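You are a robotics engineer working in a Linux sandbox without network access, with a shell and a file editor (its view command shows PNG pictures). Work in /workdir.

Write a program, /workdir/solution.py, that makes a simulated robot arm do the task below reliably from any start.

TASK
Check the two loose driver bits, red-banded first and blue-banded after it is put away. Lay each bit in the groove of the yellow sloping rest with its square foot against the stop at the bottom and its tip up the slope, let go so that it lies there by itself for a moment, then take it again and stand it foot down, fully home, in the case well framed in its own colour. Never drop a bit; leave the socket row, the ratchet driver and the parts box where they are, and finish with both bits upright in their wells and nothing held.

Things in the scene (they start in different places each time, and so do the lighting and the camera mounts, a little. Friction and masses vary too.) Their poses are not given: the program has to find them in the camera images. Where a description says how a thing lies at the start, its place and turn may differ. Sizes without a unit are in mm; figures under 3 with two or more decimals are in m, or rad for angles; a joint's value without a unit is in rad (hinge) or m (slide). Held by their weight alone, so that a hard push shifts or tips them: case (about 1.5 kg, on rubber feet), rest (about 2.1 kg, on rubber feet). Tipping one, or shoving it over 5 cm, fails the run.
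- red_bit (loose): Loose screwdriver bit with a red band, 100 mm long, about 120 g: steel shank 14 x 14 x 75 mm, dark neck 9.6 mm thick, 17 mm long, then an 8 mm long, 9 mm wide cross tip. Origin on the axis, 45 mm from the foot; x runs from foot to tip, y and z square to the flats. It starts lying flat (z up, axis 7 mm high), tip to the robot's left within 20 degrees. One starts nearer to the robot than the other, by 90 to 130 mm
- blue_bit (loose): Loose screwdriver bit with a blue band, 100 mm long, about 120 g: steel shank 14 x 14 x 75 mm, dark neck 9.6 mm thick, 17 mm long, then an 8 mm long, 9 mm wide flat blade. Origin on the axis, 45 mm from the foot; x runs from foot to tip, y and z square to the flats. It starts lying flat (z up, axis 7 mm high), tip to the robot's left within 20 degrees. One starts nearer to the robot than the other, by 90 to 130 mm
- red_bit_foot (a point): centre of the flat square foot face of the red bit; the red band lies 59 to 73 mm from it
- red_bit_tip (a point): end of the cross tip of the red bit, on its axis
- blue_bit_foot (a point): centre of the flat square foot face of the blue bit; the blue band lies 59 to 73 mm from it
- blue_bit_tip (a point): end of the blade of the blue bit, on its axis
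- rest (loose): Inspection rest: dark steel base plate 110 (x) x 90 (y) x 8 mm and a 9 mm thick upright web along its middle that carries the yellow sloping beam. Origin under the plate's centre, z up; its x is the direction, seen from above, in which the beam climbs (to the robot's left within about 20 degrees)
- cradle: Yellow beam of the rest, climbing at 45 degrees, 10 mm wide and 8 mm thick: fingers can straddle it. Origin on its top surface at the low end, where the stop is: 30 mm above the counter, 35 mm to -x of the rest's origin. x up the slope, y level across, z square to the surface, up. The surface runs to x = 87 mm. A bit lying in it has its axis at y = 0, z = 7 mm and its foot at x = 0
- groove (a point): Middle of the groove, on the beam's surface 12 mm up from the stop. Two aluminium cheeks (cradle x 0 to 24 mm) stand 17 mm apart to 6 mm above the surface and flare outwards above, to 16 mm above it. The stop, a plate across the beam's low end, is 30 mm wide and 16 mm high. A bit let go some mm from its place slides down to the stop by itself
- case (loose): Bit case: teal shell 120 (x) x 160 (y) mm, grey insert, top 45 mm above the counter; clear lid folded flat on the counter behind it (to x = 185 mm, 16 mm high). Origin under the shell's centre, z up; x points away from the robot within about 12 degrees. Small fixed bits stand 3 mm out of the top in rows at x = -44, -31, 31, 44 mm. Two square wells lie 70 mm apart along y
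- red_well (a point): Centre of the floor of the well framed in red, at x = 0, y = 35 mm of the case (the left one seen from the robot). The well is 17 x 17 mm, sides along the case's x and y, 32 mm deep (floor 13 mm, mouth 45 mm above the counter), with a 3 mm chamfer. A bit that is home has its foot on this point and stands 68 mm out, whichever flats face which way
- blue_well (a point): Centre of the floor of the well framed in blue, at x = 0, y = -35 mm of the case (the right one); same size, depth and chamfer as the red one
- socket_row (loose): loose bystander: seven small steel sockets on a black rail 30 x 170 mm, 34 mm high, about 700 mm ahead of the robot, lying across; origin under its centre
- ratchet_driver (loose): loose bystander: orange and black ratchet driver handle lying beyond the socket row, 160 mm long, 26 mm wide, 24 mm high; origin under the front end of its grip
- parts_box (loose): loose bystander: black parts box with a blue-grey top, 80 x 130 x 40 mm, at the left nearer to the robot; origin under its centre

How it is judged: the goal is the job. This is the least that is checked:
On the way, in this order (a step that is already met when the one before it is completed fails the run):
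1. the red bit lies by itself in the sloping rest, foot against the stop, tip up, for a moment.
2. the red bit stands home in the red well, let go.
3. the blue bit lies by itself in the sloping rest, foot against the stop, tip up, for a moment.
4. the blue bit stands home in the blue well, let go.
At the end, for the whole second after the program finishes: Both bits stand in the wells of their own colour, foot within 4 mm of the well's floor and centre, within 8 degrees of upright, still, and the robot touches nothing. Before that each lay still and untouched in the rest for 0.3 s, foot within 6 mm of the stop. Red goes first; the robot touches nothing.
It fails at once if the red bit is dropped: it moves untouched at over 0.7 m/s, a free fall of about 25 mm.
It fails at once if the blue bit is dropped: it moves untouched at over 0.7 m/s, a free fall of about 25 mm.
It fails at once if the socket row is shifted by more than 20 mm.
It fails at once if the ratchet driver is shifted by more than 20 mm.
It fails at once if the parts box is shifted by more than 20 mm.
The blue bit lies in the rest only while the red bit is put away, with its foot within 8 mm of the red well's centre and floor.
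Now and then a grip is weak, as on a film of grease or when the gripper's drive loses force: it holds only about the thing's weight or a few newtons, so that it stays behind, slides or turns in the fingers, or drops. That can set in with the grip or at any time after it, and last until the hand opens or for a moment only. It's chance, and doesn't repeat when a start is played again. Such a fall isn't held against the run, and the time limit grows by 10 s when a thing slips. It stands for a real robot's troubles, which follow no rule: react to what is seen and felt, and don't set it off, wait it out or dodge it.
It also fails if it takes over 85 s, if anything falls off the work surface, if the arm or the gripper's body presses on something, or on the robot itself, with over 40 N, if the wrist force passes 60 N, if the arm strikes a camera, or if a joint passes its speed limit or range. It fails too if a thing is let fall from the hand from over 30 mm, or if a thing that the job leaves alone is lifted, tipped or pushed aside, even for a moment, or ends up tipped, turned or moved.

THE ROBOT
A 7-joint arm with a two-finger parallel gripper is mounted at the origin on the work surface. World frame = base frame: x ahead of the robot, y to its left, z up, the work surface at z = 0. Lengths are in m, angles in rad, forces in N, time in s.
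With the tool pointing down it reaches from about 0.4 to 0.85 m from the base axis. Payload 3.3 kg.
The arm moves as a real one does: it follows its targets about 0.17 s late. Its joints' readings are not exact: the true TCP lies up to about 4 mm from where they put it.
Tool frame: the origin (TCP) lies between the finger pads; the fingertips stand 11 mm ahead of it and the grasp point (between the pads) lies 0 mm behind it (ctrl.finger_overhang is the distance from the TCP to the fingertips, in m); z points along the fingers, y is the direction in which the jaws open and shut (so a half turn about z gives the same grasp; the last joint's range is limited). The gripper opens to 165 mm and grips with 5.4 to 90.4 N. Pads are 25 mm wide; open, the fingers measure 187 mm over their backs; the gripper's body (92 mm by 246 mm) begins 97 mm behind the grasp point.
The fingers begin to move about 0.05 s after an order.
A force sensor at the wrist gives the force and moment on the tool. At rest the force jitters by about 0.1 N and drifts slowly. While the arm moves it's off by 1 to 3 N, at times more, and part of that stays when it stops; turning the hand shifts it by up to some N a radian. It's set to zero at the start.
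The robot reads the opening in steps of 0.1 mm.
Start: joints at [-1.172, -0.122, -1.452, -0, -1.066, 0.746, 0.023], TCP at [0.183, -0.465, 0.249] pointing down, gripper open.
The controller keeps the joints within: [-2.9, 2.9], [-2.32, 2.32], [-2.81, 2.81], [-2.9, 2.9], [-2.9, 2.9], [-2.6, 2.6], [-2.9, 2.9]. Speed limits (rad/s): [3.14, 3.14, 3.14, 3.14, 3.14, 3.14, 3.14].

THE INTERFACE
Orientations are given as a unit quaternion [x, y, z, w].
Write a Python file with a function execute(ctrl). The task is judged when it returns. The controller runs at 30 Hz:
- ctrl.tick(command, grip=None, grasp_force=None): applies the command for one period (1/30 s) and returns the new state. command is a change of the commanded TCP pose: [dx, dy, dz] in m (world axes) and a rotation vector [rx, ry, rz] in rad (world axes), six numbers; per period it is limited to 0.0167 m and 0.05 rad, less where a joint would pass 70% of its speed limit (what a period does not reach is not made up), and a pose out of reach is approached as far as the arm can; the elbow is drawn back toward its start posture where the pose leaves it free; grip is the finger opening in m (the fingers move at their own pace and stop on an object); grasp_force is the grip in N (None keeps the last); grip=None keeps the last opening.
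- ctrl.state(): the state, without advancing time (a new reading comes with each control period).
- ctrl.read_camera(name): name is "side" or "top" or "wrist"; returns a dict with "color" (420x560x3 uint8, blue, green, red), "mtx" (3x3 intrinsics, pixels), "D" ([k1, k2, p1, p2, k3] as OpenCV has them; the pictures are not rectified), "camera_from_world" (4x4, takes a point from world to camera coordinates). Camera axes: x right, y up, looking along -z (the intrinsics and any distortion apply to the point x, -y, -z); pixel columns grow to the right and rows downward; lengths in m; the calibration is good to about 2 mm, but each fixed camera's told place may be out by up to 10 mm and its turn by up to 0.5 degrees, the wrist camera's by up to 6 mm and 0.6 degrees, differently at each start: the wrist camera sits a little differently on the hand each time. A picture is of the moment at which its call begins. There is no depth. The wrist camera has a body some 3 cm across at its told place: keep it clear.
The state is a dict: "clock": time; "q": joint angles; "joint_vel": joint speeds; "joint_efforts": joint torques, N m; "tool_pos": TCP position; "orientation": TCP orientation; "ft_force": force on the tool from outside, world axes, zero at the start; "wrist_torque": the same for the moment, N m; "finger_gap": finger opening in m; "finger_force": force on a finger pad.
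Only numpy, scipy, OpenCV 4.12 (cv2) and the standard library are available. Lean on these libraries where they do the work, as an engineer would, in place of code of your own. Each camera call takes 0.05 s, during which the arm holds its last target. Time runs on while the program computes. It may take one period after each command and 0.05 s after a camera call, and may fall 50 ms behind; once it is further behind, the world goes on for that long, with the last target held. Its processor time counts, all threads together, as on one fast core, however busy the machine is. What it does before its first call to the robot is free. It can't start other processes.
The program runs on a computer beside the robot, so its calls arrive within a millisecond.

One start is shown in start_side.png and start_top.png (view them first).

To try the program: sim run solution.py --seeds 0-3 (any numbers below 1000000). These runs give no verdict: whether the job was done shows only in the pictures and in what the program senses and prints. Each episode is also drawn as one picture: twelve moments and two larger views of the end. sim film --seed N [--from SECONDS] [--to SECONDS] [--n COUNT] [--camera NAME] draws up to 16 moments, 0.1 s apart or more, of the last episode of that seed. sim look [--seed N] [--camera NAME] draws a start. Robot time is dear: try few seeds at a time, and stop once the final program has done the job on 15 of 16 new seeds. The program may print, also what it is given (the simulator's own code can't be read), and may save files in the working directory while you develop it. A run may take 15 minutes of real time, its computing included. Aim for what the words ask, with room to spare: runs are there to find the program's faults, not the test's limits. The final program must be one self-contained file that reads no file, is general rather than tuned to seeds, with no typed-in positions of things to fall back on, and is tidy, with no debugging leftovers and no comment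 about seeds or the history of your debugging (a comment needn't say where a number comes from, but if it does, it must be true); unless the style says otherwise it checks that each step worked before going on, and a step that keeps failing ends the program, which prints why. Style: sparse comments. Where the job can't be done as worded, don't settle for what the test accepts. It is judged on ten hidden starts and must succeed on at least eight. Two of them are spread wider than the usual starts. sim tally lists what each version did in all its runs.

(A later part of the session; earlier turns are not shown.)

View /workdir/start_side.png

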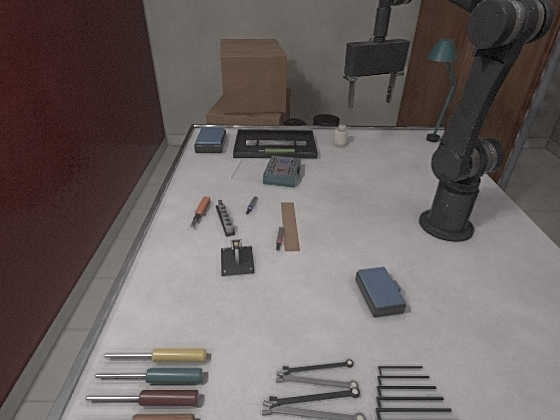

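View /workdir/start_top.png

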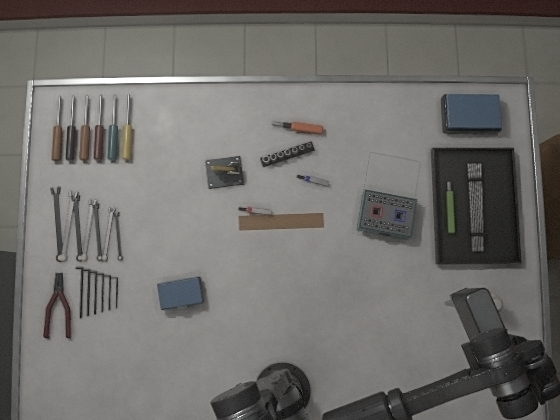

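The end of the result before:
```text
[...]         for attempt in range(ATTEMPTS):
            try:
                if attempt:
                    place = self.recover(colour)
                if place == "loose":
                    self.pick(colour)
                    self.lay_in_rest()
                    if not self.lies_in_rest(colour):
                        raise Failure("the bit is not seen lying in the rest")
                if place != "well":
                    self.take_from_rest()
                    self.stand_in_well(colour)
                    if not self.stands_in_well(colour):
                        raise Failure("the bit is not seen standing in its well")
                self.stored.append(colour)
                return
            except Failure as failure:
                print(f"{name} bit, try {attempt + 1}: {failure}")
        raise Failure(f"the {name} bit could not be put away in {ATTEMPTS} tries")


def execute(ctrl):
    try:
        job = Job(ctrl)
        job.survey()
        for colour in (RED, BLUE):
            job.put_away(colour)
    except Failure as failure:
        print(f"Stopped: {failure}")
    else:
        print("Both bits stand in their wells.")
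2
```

```bash
cd /workdir && cat solution.py && sim tally
```

```text
"""Lay each driver bit in the sloping rest, take it again and stand it in its well.

Lengths are in mm. A hand pose is [x, y, z, yaw, tilt] and a thing's pose is [x, y, z, yaw];
that of a loose bit is of the centre of its band.
At yaw 0 and tilt 0 the hand points down and its jaws close along the world's x;
a positive tilt leans it towards the foot of a bit whose tip points to the world's +y.
"""
import itertools

import cv2
import numpy as np
from scipy.ndimage import map_coordinates, maximum_filter1d
from scipy.optimize import least_squares
from scipy.spatial.transform import Rotation

UP = np.array([0.0, 0.0, 1.0])
QUARTER = np.pi / 2
SLOPE = np.pi / 4
LIGHT, RED, BLUE, YELLOW, TEAL, STEEL, BUSY = range(7)
NAME = {RED: "red", BLUE: "blue"}
WELL_Y = {RED: 35.0, BLUE: -35.0}
CASE_TOP, WELL_DEPTH = 45.0, 32.0
BAND = 66.0
ALL_ROUND = np.radians(np.arange(0, 360, 12))


class Failure(Exception):
    """A step did not work."""


# ---------------------------------------------------------------- geometry

def frame(rotation, origin):
    out = np.eye(4)
    out[:3, :3], out[:3, 3] = rotation.as_matrix(), origin
    return out


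def apply(transform, points):
    return np.asarray(points, float) @ transform[:3, :3].T + transform[:3, 3]


def thing_frame(pose, climb=0.0):
    return frame(Rotation.from_euler("yz", [-climb, pose[3]]), pose[:3])


def cradle_frame(rest):
    return thing_frame(rest) @ thing_frame([-35, 0, 30, 0], SLOPE)


def hand_rotation(yaw, tilt):
    return Rotation.from_euler("zxz", [-QUARTER, np.pi + tilt, yaw])


def box(xs, ys, zs):
    return np.array(list(itertools.product(xs, ys, zs)), float)


def within(thing, points, half_size):
    return np.all(np.abs(apply(np.linalg.inv(thing_frame(thing)), points)[:, :2]) < half_size, axis=1)


def wrap(angle):
    return (angle + np.pi) % (2 * np.pi) - np.pi


def meeting_point(lines):
    """The point nearest to lines given by two points each."""
    squash = [np.eye(3) - np.outer(b - a, b - a) / np.sum((b - a) ** 2) for a, b in lines]
    return np.linalg.solve(sum(squash), sum(m @ a for m, (a, _) in zip(squash, lines)))


# ---------------------------------------------------------------- pictures

class View:
    """A picture split into colour channels, with its camera."""

    def __init__(self, shot):
        self.matrix = np.asarray(shot["mtx"], float)
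        self.distortion = np.asarray(shot["D"], float)
        self.from_world = np.diag([1.0, -1, -1, 1]) @ shot["camera_from_world"]
        self.from_world[:3, 3] *= 1000
        image = cv2.GaussianBlur(shot["color"].astype(np.float32), (0, 0), 0.7)
        sample = image[::6, ::6].reshape(-1, 3)
        bright = sample[sample.sum(1) >= np.median(sample.sum(1))]
        b, g, r = cv2.split(image / np.median(bright, axis=0))
        light = (r + g + b) / 3
        self.channels = np.stack([
            light,
            r - g - 1.5 * np.maximum(g - b, 0),
            b - g - 1.5 * np.maximum(g - r, 0),
            g - b - 0.5 * np.maximum(r - g, 0),
            np.minimum(g, b) - r,
            light + b - r,
            cv2.morphologyEx(light, cv2.MORPH_GRADIENT, np.ones((3, 3)))])
        self.channels[RED:STEEL] = np.maximum(self.channels[RED:STEEL], 0)
        self.clear = np.ones(r.shape, np.uint8)

    @property
    def eye(self):
        return np.linalg.inv(self.from_world)[:3, 3]

    def project(self, points):
        local = apply(self.from_world, points).reshape(-1, 3)
        x, y = local[:, 0] / local[:, 2], local[:, 1] / local[:, 2]
        k1, k2, p1, p2, k3 = self.distortion
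        r2 = np.minimum(x * x + y * y, 1.5)
        gain = 1 + r2 * (k1 + r2 * (k2 + r2 * k3))
        bent = np.column_stack([x * gain + 2 * p1 * x * y + p2 * (r2 + 2 * x * x),
                                y * gain + 2 * p2 * x * y + p1 * (r2 + 2 * y * y)])
        return bent @ self.matrix[:2, :2].T + self.matrix[:2, 2]

    def sees(self, pixels):
        return map_coordinates(self.clear, np.moveaxis(pixels, -1, 0)[::-1], order=0) > 0

    def steps(self, pixels, normals, channel):
        """Rise of each point's channel along its normal; steel may be lighter or darker than its ground."""
        def value(at):
            layer = np.broadcast_to(channel, at.shape[:-1])
            return map_coordinates(self.channels, [layer, at[..., 1], at[..., 0]], order=1, mode="nearest")
        rise = (value(pixels + 0.8 * normals) - value(pixels - 0.8 * normals)) * self.sees(pixels)
        return np.where(channel == STEEL, np.abs(rise), rise)


def match(view, patches, height, centre, reach, cell, yaws):
    """Best (score, [x, y, yaw]) of a flat pattern of (channel, weight, x0, x1, y0, y1) patches."""
    half = int(max(np.hypot(*np.abs(p[2:]).reshape(2, 2).max(1)) for p in patches) / cell) + 1
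    xs, ys = (c + cell * np.arange(-n, n + 1) for c, n in zip(centre, np.int_(np.divide(reach, cell)) + half))
    grid = np.stack(np.meshgrid(xs, ys, [height], indexing="ij"), -1)
    pixels = view.project(grid).reshape(len(xs), len(ys), 2).astype(np.float32)
    clear = view.sees(pixels)
    plans = {}
    for channel in {p[0] for p in patches}:
        plan = cv2.remap(view.channels[channel], pixels, None, cv2.INTER_LINEAR)
        plans[channel] = np.float32(np.where(clear, np.minimum(plan, 1 if channel == LIGHT else 0.2), channel == LIGHT))
    u, v = cell * np.mgrid[-half:half + 1, -half:half + 1]
    best = (-np.inf, None)
    for yaw in yaws:
        x, y = u * np.cos(yaw) + v * np.sin(yaw), v * np.cos(yaw) - u * np.sin(yaw)
        kernels = dict.fromkeys(plans, 0.0)
        for channel, weight, x0, x1, y0, y1 in patches:
            cover = (np.clip(np.minimum(x - x0, x1 - x) / cell + 0.5, 0, 1)
                     * np.clip(np.minimum(y - y0, y1 - y) / cell + 0.5, 0, 1))
            kernels[channel] += weight * cover / cover.sum()
        score = sum(cv2.matchTemplate(plans[c], np.float32(kernels[c]), cv2.TM_CCORR) for c in plans)
        _, top, _, (j, i) = cv2.minMaxLoc(score)
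        if top > best[0]:
            best = (top, np.array([xs[i + half], ys[j + half], yaw]))
    return best


def outline(view, transform, solids):
    """Points on the silhouettes of convex (corners, channel, sign) solids, with normals in the picture."""
    rows = []
    for corners, channel, sign in solids:
        pixels = view.project(apply(transform, corners))
        hull = cv2.convexHull(np.float32(pixels), returnPoints=False).ravel()
        for a, b in zip(hull, np.roll(hull, -1)):
            side = pixels[b] - pixels[a]
            length = np.linalg.norm(side)
            if length > 6:
                inward = np.array([-side[1], side[0]]) / length
                for t in np.linspace(2.5 / length, 1 - 2.5 / length, int(min(length / 3, 20))):
                    rows.append([*(corners[a] + t * (corners[b] - corners[a])), *(sign * inward), channel])
    rows = np.array(rows)
    return rows[:, :3], rows[:, 3:5], rows[:, 5].astype(int)


def fit_edges(view, edges, place, start, prior, spread, spans):
    """Move a model onto the picture's edges; returns its pose and the share of its edges that were found."""
    pose = np.array(start, float)
    for span in spans:
        points, normals, channel = edges(pose)
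        pixels = view.project(apply(place(pose), points))
        shifts = np.arange(-span, span + 0.1, 0.25)
        rise = view.steps(pixels[:, None] + shifts[:, None] * normals[:, None], normals[:, None], channel[:, None])
        found = pixels + shifts[rise.argmax(1)][:, None] * normals
        seen = view.sees(pixels)
        good = seen & (rise.max(1) > np.where(channel == LIGHT, 0.05, 0.02))

        def misfit(trial):
            return ((view.project(apply(place(trial), points[good])) - found[good]) * normals[good]).sum(1)

        def residuals(trial):
            return np.r_[span / 4 * np.arcsinh(misfit(trial) * 4 / span), (trial - prior) / spread]

        pose = least_squares(residuals, pose, x_scale=spread, max_nfev=8).x
    return pose, np.sum(np.abs(misfit(pose)) < 1.2) / max(seen.sum(), len(seen) / 2)


# ---------------------------------------------------------------- models of the things

def frame_patches(channel):
    y = WELL_Y[channel]
    return [(channel, 0.7, -17, -12, y - 17, y + 17), (channel, 0.7, 12, 17, y - 17, y + 17),
            (channel, 0.7, -17, 17, y - 17, y - 12), (channel, 0.7, -17, 17, y + 12, y + 17)]


def band_patches(colour):
    return [(colour, 5, -7, 7, -7, 7), (colour, -2.5, -25, -12, -7, 7), (colour, -2.5, 12, 25, -7, 7),
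            (colour, -2.5, -7, 7, 12, 20), (colour, -2.5, -7, 7, -20, -12)]


def bit_patches(colour):
    """A bit on the light counter."""
    return band_patches(colour) + [
        (LIGHT, -0.6, 10, 32, -4.5, 4.5), (LIGHT, 0.3, 10, 32, 8, 14), (LIGHT, 0.3, 10, 32, -14, -8),
        (LIGHT, -0.3, -64, -10, -7, 7), (LIGHT, 0.15, -64, -10, 10, 16), (LIGHT, 0.15, -64, -10, -16, -10)]


def bit_solids(colour):
    return [(box([-7, 7], [-7.2, 7.2], [-6, 7.2]), colour, 1), (box([-BAND, -7], [-7, 7], [7]), STEEL, 1),
            (box([9, 34], [-4.7, 4.7], [0]), LIGHT, -1)]


CASE_PATCHES = frame_patches(RED) + frame_patches(BLUE) + [
    (TEAL, 1, -60, -55, -80, 80), (TEAL, 1, 55, 60, -80, 80), (TEAL, 1, -60, 60, -80, -75), (TEAL, 1, -60, 60, 75, 80)]
REST_PATCHES = [(YELLOW, 5, -30, 26, -5, 5), (YELLOW, -2.5, -30, 26, 12, 30), (YELLOW, -2.5, -30, 26, -30, -12),
                (LIGHT, -0.7, -55, 55, 10, 45), (LIGHT, -0.7, -55, 55, -45, -10),
                (LIGHT, 0.35, -55, 55, 50, 62), (LIGHT, 0.35, -55, 55, -62, -50),
                (LIGHT, 0.35, -72, -60, -45, 45), (LIGHT, 0.35, 60, 72, -45, 45)]
CASE_SOLIDS = [(box([-59.1, 59.1], [-79.1, 79.1], [1, CASE_TOP]), TEAL, 1)] + [
    (box([-half, half], [y - half, y + half], [CASE_TOP]), colour, sign)
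    for colour, y in WELL_Y.items() for half, sign in [(17.15, 1), (12.9, -1)]]
PLATE = (box([-54.6, 54.6], [-44.6, 44.6], [0, 8]), LIGHT, -1)
BEAM = (apply(cradle_frame(np.zeros(4)), box([0, 87], [-5, 5], [-8, 0])), YELLOW, 1)


def laden_rest_solids(colour):
    cradle = cradle_frame(np.zeros(4))
    return [PLATE, (apply(cradle, box([BAND - 7, BAND + 7], [-7.2, 7.2], [14.2])), colour, 1),
            (apply(cradle, box([0, BAND - 7], [-7, 7], [14])), STEEL, 1)]


def fit_thing(view, solids, start, spread, spans=(9, 5, 2.5, 2)):
    return fit_edges(view, lambda pose: outline(view, thing_frame(pose), solids), thing_frame,
                     start, start, np.array(spread), spans)


def fit_band(view, colour, start):
    return fit_thing(view, bit_solids(colour)[:1], start, [5, 5, 0.1, 0.3], (4, 3, 2.5))[0]


def fit_bit(view, colour, band):
    """Fits a bit to the headings from its band that show two long edges behind and a dark neck ahead."""
    yaws = np.radians(np.arange(0, 360, 1.5))

    def pixels(points):
        return np.array([view.project(apply(thing_frame([*band, yaw]), points)) for yaw in yaws])

    sides = pixels(box(np.linspace(-60, -11, 12), [-7, 7], [7])).reshape(len(yaws), -1, 2, 2)
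    across = sides[:, :, 1:] - sides[:, :, :1]
    rise = view.steps(sides, 1.6 * across / np.linalg.norm(across, axis=-1, keepdims=True), np.array(STEEL))
    neck = map_coordinates(view.channels[LIGHT], pixels(box(np.linspace(12, 31, 6), [-3, 0, 3], [3])).T[::-1], order=1)
    score = np.minimum(np.percentile(rise, 30, axis=1), 0.15).sum(1) - 0.5 * np.clip(np.median(neck, axis=0), 0.4, 1)
    peaks = np.flatnonzero(score == maximum_filter1d(score, 7, mode="wrap"))
    fits = [fit_thing(view, bit_solids(colour), np.r_[band, yaws[peak]], [5, 5, 0.1, 0.3], (4, 2.5, 2))
            for peak in peaks[np.argsort(-score[peaks])[:3]]]
    return max(fits, key=lambda fit: fit[1])


def band_shows(view, colour, bit):
    """Whether the band covers the upper flat of a bit whose foot has the frame `bit`."""
    face = box(BAND + np.linspace(-6, 6, 9), np.linspace(-5, 5, 5), [7])
    values = map_coordinates(view.channels[colour], view.project(apply(bit, face)).T[::-1], order=1)
    return np.mean(values > 0.11) > 0.7


# ---------------------------------------------------------------- wrist camera mount

# Dark-to-light edges of the open hand in the tool frame, measured in wrist pictures: (from, to, samples).
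HAND_EDGES = [
    ([-26.93, -41.91, -116.18], [-26.86, -21.91, -116.18], 12),
    ([-62.66, -11.88, -117.25], [-62.58, 13.12, -117.25], 12),
    ([-61.58, 14.13, -117.7], [-53.62, 14.1, -121.23], 8),
    ([-59.93, -12.86, -118.47], [-61.67, -12.86, -117.7], 4),
    ([9.89, 83.82, 11.08], [-7.1, 83.88, 11.29], 10),
    ([12.66, 84.16, -21.96], [13.02, 84.15, 7.04], 12),
    ([-11.34, 94.01, 8.34], [-11.74, 94.01, -24.66], 12),
    ([-11.3, 87.99, 12.69], [-11.29, 90.69, 12.69], 3),
    ([-7.69, -83.82, 11.29], [9.31, -83.88, 11.08], 10),
    ([12.43, -84.24, 7.05], [12.07, -84.24, -21.95], 12),
    ([-12.82, -93.93, -59.65], [-11.99, -93.93, 8.34], 12),
    ([-11.93, -90.61, 12.69], [-11.92, -87.91, 12.69], 3)]


def calibrate_mount(view, tool):
    """Correction of the wrist camera's told pose, from where the open hand shows in its picture."""
    told = view.from_world = view.from_world @ tool
    eye = view.eye
    points, normals = [], []
    for a, b, count in HAND_EDGES:
        side = np.diff(view.project([a, b]), axis=0)[0]
        points += list(np.linspace(a, b, count))
        normals += [np.array([-side[1], side[0]]) / np.linalg.norm(side)] * count
    points, normals = np.array(points), np.array(normals)
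    channel = np.full(len(points), LIGHT)

    def place(error):
        turn = Rotation.from_rotvec(error[3:], degrees=True)
        return np.linalg.inv(frame(turn, eye + error[:3] - turn.apply(eye)))

    shifts = box(np.arange(-9, 9.1, 0.9), np.arange(-9, 9.1, 0.9), np.arange(-8, 8.1, 2))
    pixels = view.project(points[::2] - shifts[:, None]).reshape(len(shifts), -1, 2)
    score = np.clip(view.steps(pixels, 3 * normals[::2], channel[::2]), 0, 0.2).sum(1)
    error, share = fit_edges(view, lambda _: (points, normals, channel), place, np.r_[shifts[score.argmax()], 0, 0, 0],
                             np.zeros(6), np.array([8, 8, 8, 0.6, 0.6, 0.6]), (8, 5, 3, 2))
    if share < 0.5:
        raise Failure("the wrist camera does not make out the hand")
    return told @ place(error) @ np.linalg.inv(told)


def hand_mask(view, tool, gap):
    """1 where the wrist camera sees past the hand."""
    parts = [np.r_[box([-63.6], [-14.3, 15.3], [-117.2]), box([-30], [-14.3, 15.3], [-131.5])],
             box([-28, 10], [-100, 100], [-116])]
    for side in (1, -1):
        parts.append(box([-14, 14], side * (gap / 2 + np.array([-1, 13])), [-100, 13]))
        parts.append(box([-21, 14], side * (gap / 2 + np.array([-2, 50])), [-110, -85]))
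    mask = np.ones_like(view.clear)
    for corners in parts:
        cv2.fillConvexPoly(mask, cv2.convexHull(np.int32(view.project(apply(tool, corners)))), 0)
    return mask


# ---------------------------------------------------------------- the arm
< truncated lines 327-666 >
...self.look(near, yaw, 0, aside, CLEAR_HEIGHT + 20 * self.fallen, -45)
            score, (x, y, turn) = match(view, band_patches(colour), near[2] + 5, near[:2], (42, 42), 1.5, ALL_ROUND[:8])
            if score > 0.55:
                return view, fit_band(view, colour, np.array([x, y, near[2], turn]))
        raise Failure(f"the wrist camera does not make out the {NAME[colour]} band")

    def measure_bit(self, colour):
        """The loose bit's pose, and whether it lies level. A fallen bit's height comes from two views."""
        if self.fallen:
            views, bands = zip(*[self.sight_band(colour, 0, asides) for asides in ((-125, -105), (-55, -35))])
            for _ in range(2):
                band = meeting_point([(view.eye, seen[:3]) for view, seen in zip(views, bands)])
                bands = [fit_band(view, colour, np.r_[band, seen[3]]) for view, seen in zip(views, bands)]
            view, band = views[1], bands[1]
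        else:
            view, band = self.sight_band(colour, self.hand_yaw(self.bits[colour]), (-38, -65))
        bit, share = fit_bit(view, colour, band[:3])
        if share < 0.4:
            raise Failure(f"the wrist camera does not make out the {NAME[colour]} bit")
        self.bits[colour] = bit
        if not self.fallen:
            return bit, True
        ends = apply(thing_frame(bit), [[-BAND, 0, 0], [0, 0, 0]])
        floor = self.counter
        if within(self.rest, ends, (65, 55)).all():
            floor += 8
        if within(self.case, ends, (70, 90)).all():
            floor += CASE_TOP + 1.5
        return bit, abs(band[2] - 7 - floor) < 5

    # ---- handling

    def hand_yaw(self, bit):
        """The yaw nearest to the bit's that the last joint allows; the closing jaws make up the rest."""
        middle = np.arctan2(bit[1], bit[0]) + QUARTER
        return middle + np.clip(wrap(bit[3] - QUARTER - middle), -2.75, 2.75)

    def note_hold(self, centre, level_tilt):
        """Keeps where the bit's axis lies in the tool frame, and the hand's tilt at which the bit is level."""
        self.hold = (self.arm.attitude.inv().apply(centre - self.arm.position) * [1, 0, 1], level_tilt)

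    def grip_point(self, bit, level):
        """Distance from the foot at which the fingers have room beside the rest's web and the case."""
        def has_room(grip):
            fingers = apply(thing_frame(bit), box(grip - BAND + np.array([-14, 0, 14]), [-25, -14, 14, 25], [0]))
            return not (within(self.rest, fingers, (52, 17)).any()
                        or bit[2] < CASE_TOP and within(self.case, fingers, (60, 80)).any())

        grips = np.roll([FIRST_GRIP, 62, 20] if level else [60, FIRST_GRIP, 20], -self.blocked)
        return next(filter(has_room, grips), grips[0]) if self.fallen else FIRST_GRIP

    def pick_tilt(self, centre, yaw):
        """Leans the hand if its body would meet a standing bit, or if the rest would be at the end of the arm's reach."""
        for other in self.stored:
            along, across, _ = hand_rotation(yaw, 0).inv().apply(self.well(other)[:3, 3] - centre)
            if abs(along) < 80 and abs(across) < 140:
                return 0.25 * np.sign(along)
        return -0.25 if wrist_radius(self.rest, self.rest[3] - QUARTER, SLOPE) > EASY_REACH else 0.0

    def pick(self, colour):
        arm = self.arm
        bit, level = self.measure_bit(colour)
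        grip, yaw = self.grip_point(bit, level), self.hand_yaw(bit)
        centre = apply(thing_frame(bit), [grip - BAND, 0, 0])
        tilt = self.pick_tilt(centre, yaw)
        arm.opening = NARROW + 30 * abs(wrap(bit[3] - QUARTER - yaw)) if self.fallen else OPEN
        arm.move(*self.route(np.r_[centre[:2], centre[2] + overhang(tilt) + (45 if self.fallen else 12), yaw, tilt]))
        felt = (arm.press(-UP, arm.pose[2] - overhang(tilt) - centre[2], 30 if self.fallen else 40, 4)
                or arm.press(-UP, 14))
        floor = arm.reached[2] - overhang(tilt)
        if floor > centre[2] + 1:
            self.blocked += 1
            raise Failure("a finger landed on something beside the bit")
        if felt and not self.touched:
            self.set_counter(floor)
        arm.ease(-UP)
        arm.grasp()
        if felt and not self.fallen:
            centre[2] = floor + 7
        self.note_hold(centre, tilt)
        arm.shift(20 * UP, 0.8)
        if not level or grip != FIRST_GRIP or arm.gap > SQUARE_GAP:
            raise Failure("the bit has to be laid down and taken afresh")

    def lay_in_rest(self):
        arm = self.arm
        offset, level_tilt = self.hold
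        along, across, normal = self.groove()[:3, :3].T
        attitude = [self.rest[3] - QUARTER, level_tilt + SLOPE]
        seat = apply(self.groove(), [FIRST_GRIP, 0, 0]) - hand_rotation(*attitude).apply(offset)
        hover = seat + 9 * along + 26 * normal
        arm.move(np.r_[arm.pose[:2], CLEAR_HEIGHT, arm.pose[3:]], np.r_[hover[:2], CLEAR_HEIGHT + 10, attitude],
                 np.r_[hover, attitude])
        # The joint readings err differently with the hand tilted, so the rest is sighted once more from here.
        seen = self.refit(self.picture(), [PLATE], self.rest)
        if seen is not None:
            error = np.clip((seen - self.rest)[:3] @ across, -5, 5)
            arm.shift(error * across)

        def height():
            return (arm.reached - seat) @ normal

        def lower(limit=2.4):
            arm.press(-normal, (arm.pose[:3] - seat) @ normal + 4, 18, limit)
            arm.ease(-normal)

        lower()
        if height() > 13:  # on top of the stop
            arm.shift(4 * normal)
            arm.shift(11 * along, 0.5)
            lower()
        if height() > 4.2:  # on a cheek
            if not arm.centre(10):
                raise Failure("the bit does not find the groove")
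            lower()
        if height() > 4.2:  # askew in the fingers
            arm.squeeze = SOFT
            arm.wait(4)
            lower(8)
            arm.squeeze = FIRM
            if height() > 12 or not arm.centre(6):
                raise Failure("the bit does not lie down in the groove")
        arm.press(-np.cos(0.12) * along - np.sin(0.12) * normal, (arm.pose[:3] - seat) @ along + 4, 20, 3.5)
        if height() > 2:
            arm.press(-normal, 7, 14, max(arm.load @ normal, 0) + 2.4)
        arm.release()
        arm.shift(25 * normal)

    def take_from_rest(self):
        arm = self.arm
        groove = self.groove()
        attitude = [self.rest[3] - QUARTER, self.regrasp_tilt]
        centre = apply(groove, [SECOND_GRIP, 0, 0])
        ray = hand_rotation(*attitude).apply([0, 0, 1])
        arm.opening = OPEN
        arm.move(np.r_[centre - 70 * ray, attitude], np.r_[centre - 8 * ray, attitude], np.r_[centre, attitude])
        arm.grasp()
        self.note_hold(centre, self.regrasp_tilt - SLOPE)
        arm.shift(28 * groove[:3, 2] + 5 * groove[:3, 0], 0.5)
        if arm.gap > SQUARE_GAP:
            raise Failure("the bit was not lying flat in the groove")

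    def stand_in_well(self, colour):
        arm = self.arm
        attitude = [self.case[3], self.well_tilt]

        def home():
            return apply(self.well(colour), [SECOND_GRIP, 0, 0]) - hand_rotation(*attitude).apply(self.hold[0])

        # The way runs on the robot's side of the beam and of a bit that already stands in the case.
        start = np.r_[arm.pose[:2], CLEAR_HEIGHT, arm.pose[3], self.well_tilt]
        hover = np.r_[home()[:2], CLEAR_HEIGHT - 10, attitude]
        slant = np.clip((hover[0] - start[0]) / abs(hover[1] - start[1]), -0.8, 0.8)
        arm.move(start - [60 + 50 * max(slant, 0), 0, 0, 0, 0], hover - [60 + 85 * max(-slant, 0), 0, 0, 0, 0], hover)
        before = home()
        self.update_case(self.picture())
        arm.shift(home() - before)
        self.insert(home())
        arm.release()
        arm.shift(55 * UP)

    def insert(self, home):
        """Lowers the bit to the well's floor, feeling for the mouth if the bit has moved in the fingers."""
        arm = self.arm
        towards_hand = self.well(RED)[:3, 2]
        felt = arm.press(-UP, arm.pose[2] - home[2] + 3, 24)
        short = arm.reached[2] - home[2]
        if felt and short < 3:
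            return
        if short > WELL_DEPTH - 6:
            self.find_mouth(home, shifted=abs(short - WELL_DEPTH - 0.8) > 1.5)
        # In a soft grip the well's walls turn the bit upright.
        arm.squeeze = SOFT
        arm.shift(((home - arm.pose[:3]) @ towards_hand) * towards_hand - 3 * UP, 0.35)
        arm.wait(4)
        arm.press(-UP, arm.pose[2] - home[2] + 3, 24, 5)
        arm.squeeze = FIRM
        arm.ease(-UP)
        if not arm.centre(7):
            raise Failure("the bit is not in its well")

    def find_mouth(self, home, shifted):
        """Scrapes over the well. A bit that turns in the fingers swings its foot away from the hand."""
        arm = self.arm
        _, across, towards_hand = self.well(RED)[:3, :3].T
        bottom = arm.reached[2] - 6
        lanes = [(0, -7), (0, 32)] + ([] if shifted else [(2.8, -7), (-2.8, 8)])
        for lane, end in lanes:
            line = home + lane * across
            travel = end - (arm.position - home) @ towards_hand
            direction = np.sign(travel) * towards_hand
            outcome = arm.scrape(line, direction, abs(travel), bottom)
            if outcome == "blocked" and end > 0:
                for side in (-1, 1, -1):
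                    if outcome != "sunk":
                        outcome = arm.scrape(line, side * direction, 7, bottom)
            if outcome == "sunk":
                return
        raise Failure("the bit does not find its well")

    # ---- after a mishap

    def put_down(self, colour):
        """Lays a bit that is held askew on a clear patch of the counter, trailing its foot."""
        arm = self.arm
        _, (x, y, _) = match(self.overview, [(BUSY, -1, -45, 45, -125, 95)], 0, (490, 0), (80, 140), 5, [0])
        tilt = max(self.hold[1], -SLOPE)
        end = np.array([x, y, self.counter + overhang(tilt) + 2])
        slant = np.array([0, 0.6, -0.8])
        start = end - 105 * slant
        arm.move(np.r_[arm.pose[:2], CLEAR_HEIGHT + 30, arm.pose[3:]], np.r_[start[:2], CLEAR_HEIGHT + 30, 0, tilt],
                 np.r_[start, 0, tilt])
        arm.squeeze = SOFT
        arm.press(slant, 95, 55, 16)
        arm.press(slant, (end - arm.pose[:3]) @ slant, 18, 16)
        arm.release()
        self.bits[colour] = np.array([x, y + 15, self.counter + 7, QUARTER])

    def find_bit(self, colour, near):
        """Looks for a fallen bit, from above the place where it was lost and then over the whole workspace."""
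        view = self.look(np.r_[near[:2], 0], 0, 0, -90, 290)
        score, found = match(view, band_patches(colour), 15, near[:2], (200, 200), 2.5, ALL_ROUND[:8])
        if score < 0.78:
            self.arm.approach(*self.route(self.parked))
            score, found = match(self.top_picture(), bit_patches(colour), 15, *WORKSPACE, 3, ALL_ROUND)
            if score < 0.55:
                raise Failure(f"the {NAME[colour]} bit is not to be seen")
        self.bits[colour] = np.array([*found[:2], self.counter + 7, found[2]])
        self.fallen = True

    def recover(self, colour):
        """Empties the hand and finds out where the bit is: "well", "rest" or "loose"."""
        arm = self.arm
        gripping, arm.holding = arm.holding, False
        arm.wait(12)
        if gripping and arm.gap > NECK_GAP:
            arm.least_gap, arm.holding = NECK_GAP, True
            self.put_down(colour)
            self.fallen, self.blocked = False, 0
            return "loose"
        if gripping:
            arm.release(NARROW)
        near = arm.position
        if np.linalg.norm((near - self.well(colour)[:3, 3])[:2]) < 50 and self.stands_in_well(colour, 1):
            return "well"
        if np.linalg.norm((near - self.rest[:3])[:2]) < 60 and self.lies_in_rest(colour, 1):
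            return "rest"
        self.find_bit(colour, near)
        return "loose"

    def put_away(self, colour):
        name, place = NAME[colour], "loose"
        self.fallen, self.blocked = False, 0
        for attempt in range(ATTEMPTS):
            try:
                if attempt:
                    place = self.recover(colour)
                if place == "loose":
                    self.pick(colour)
                    self.lay_in_rest()
                    if not self.lies_in_rest(colour):
                        raise Failure("the bit is not seen lying in the rest")
                if place != "well":
                    self.take_from_rest()
                    self.stand_in_well(colour)
                    if not self.stands_in_well(colour):
                        raise Failure("the bit is not seen standing in its well")
                self.stored.append(colour)
                return
            except Failure as failure:
                print(f"{name} bit, try {attempt + 1}: {failure}")
        raise Failure(f"the {name} bit could not be put away in {ATTEMPTS} tries")


def execute(ctrl):
    try:
        job = Job(ctrl)
        job.survey()
        for colour in (RED, BLUE):
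            job.put_away(colour)
    except Failure as failure:
        print(f"Stopped: {failure}")
    else:
        print("Both bits stand in their wells.")
versions 1-2: 2 runs
version 3, probe0.py: 24 runs, on seeds 0-23; peak wrist force 0 N, highest fall 0 mm, largest shift of a thing to be left alone 0 mm
version 4, probe0.py: 24 runs, on seeds 0-23; peak wrist force 0 N, highest fall 0 mm, largest shift of a thing to be left alone 0 mm
version 5, probe.py: 2 runs, on seeds 1-2; peak wrist force 8 N, highest fall 0 mm, largest shift of a thing to be left alone 0 mm
version 6, dev.py: 2 runs, on seeds 1-2; peak wrist force 14 N, highest fall 1 mm, largest shift of a thing to be left alone 0 mm
version 7, dev.py: 4 runs, on seeds 0-3; peak wrist force 17 N, highest fall 2 mm, largest shift of a thing to be left alone 0 mm
version 8, dev.py: 2 runs, on seeds 2-3; peak wrist force 16 N, highest fall 0 mm, largest shift of a thing to be left alone 0 mm
version 9, dev.py: 2 runs, on seeds 2-3; peak wrist force 20 N, highest fall 2 mm, largest shift of a thing to be left alone 0 mm
version 10, dev.py: 8 runs, on seeds 4-11; peak wrist force 12 N, highest fall 1 mm, largest shift of a thing to be left alone 0 mm
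version 11, dev.py: 2 runs, on seeds 12,15; peak wrist force 12 N, highest fall 2 mm, largest shift of a thing to be left alone 0 mm
version 12, dev.py: 1 runs, on seeds 13; peak wrist force 3 N, highest fall 0 mm, largest shift of a thing to be left alone 0 mm
version 13, dev.py: 1 runs, on seeds 12; peak wrist force 10 N, highest fall 0 mm, largest shift of a thing to be left alone 0 mm
version 14, dev.py: 8 runs, on seeds 13-20; peak wrist force 16 N, highest fall 1 mm, largest shift of a thing to be left alone 0 mm
The program as it stands hasn't run.
```

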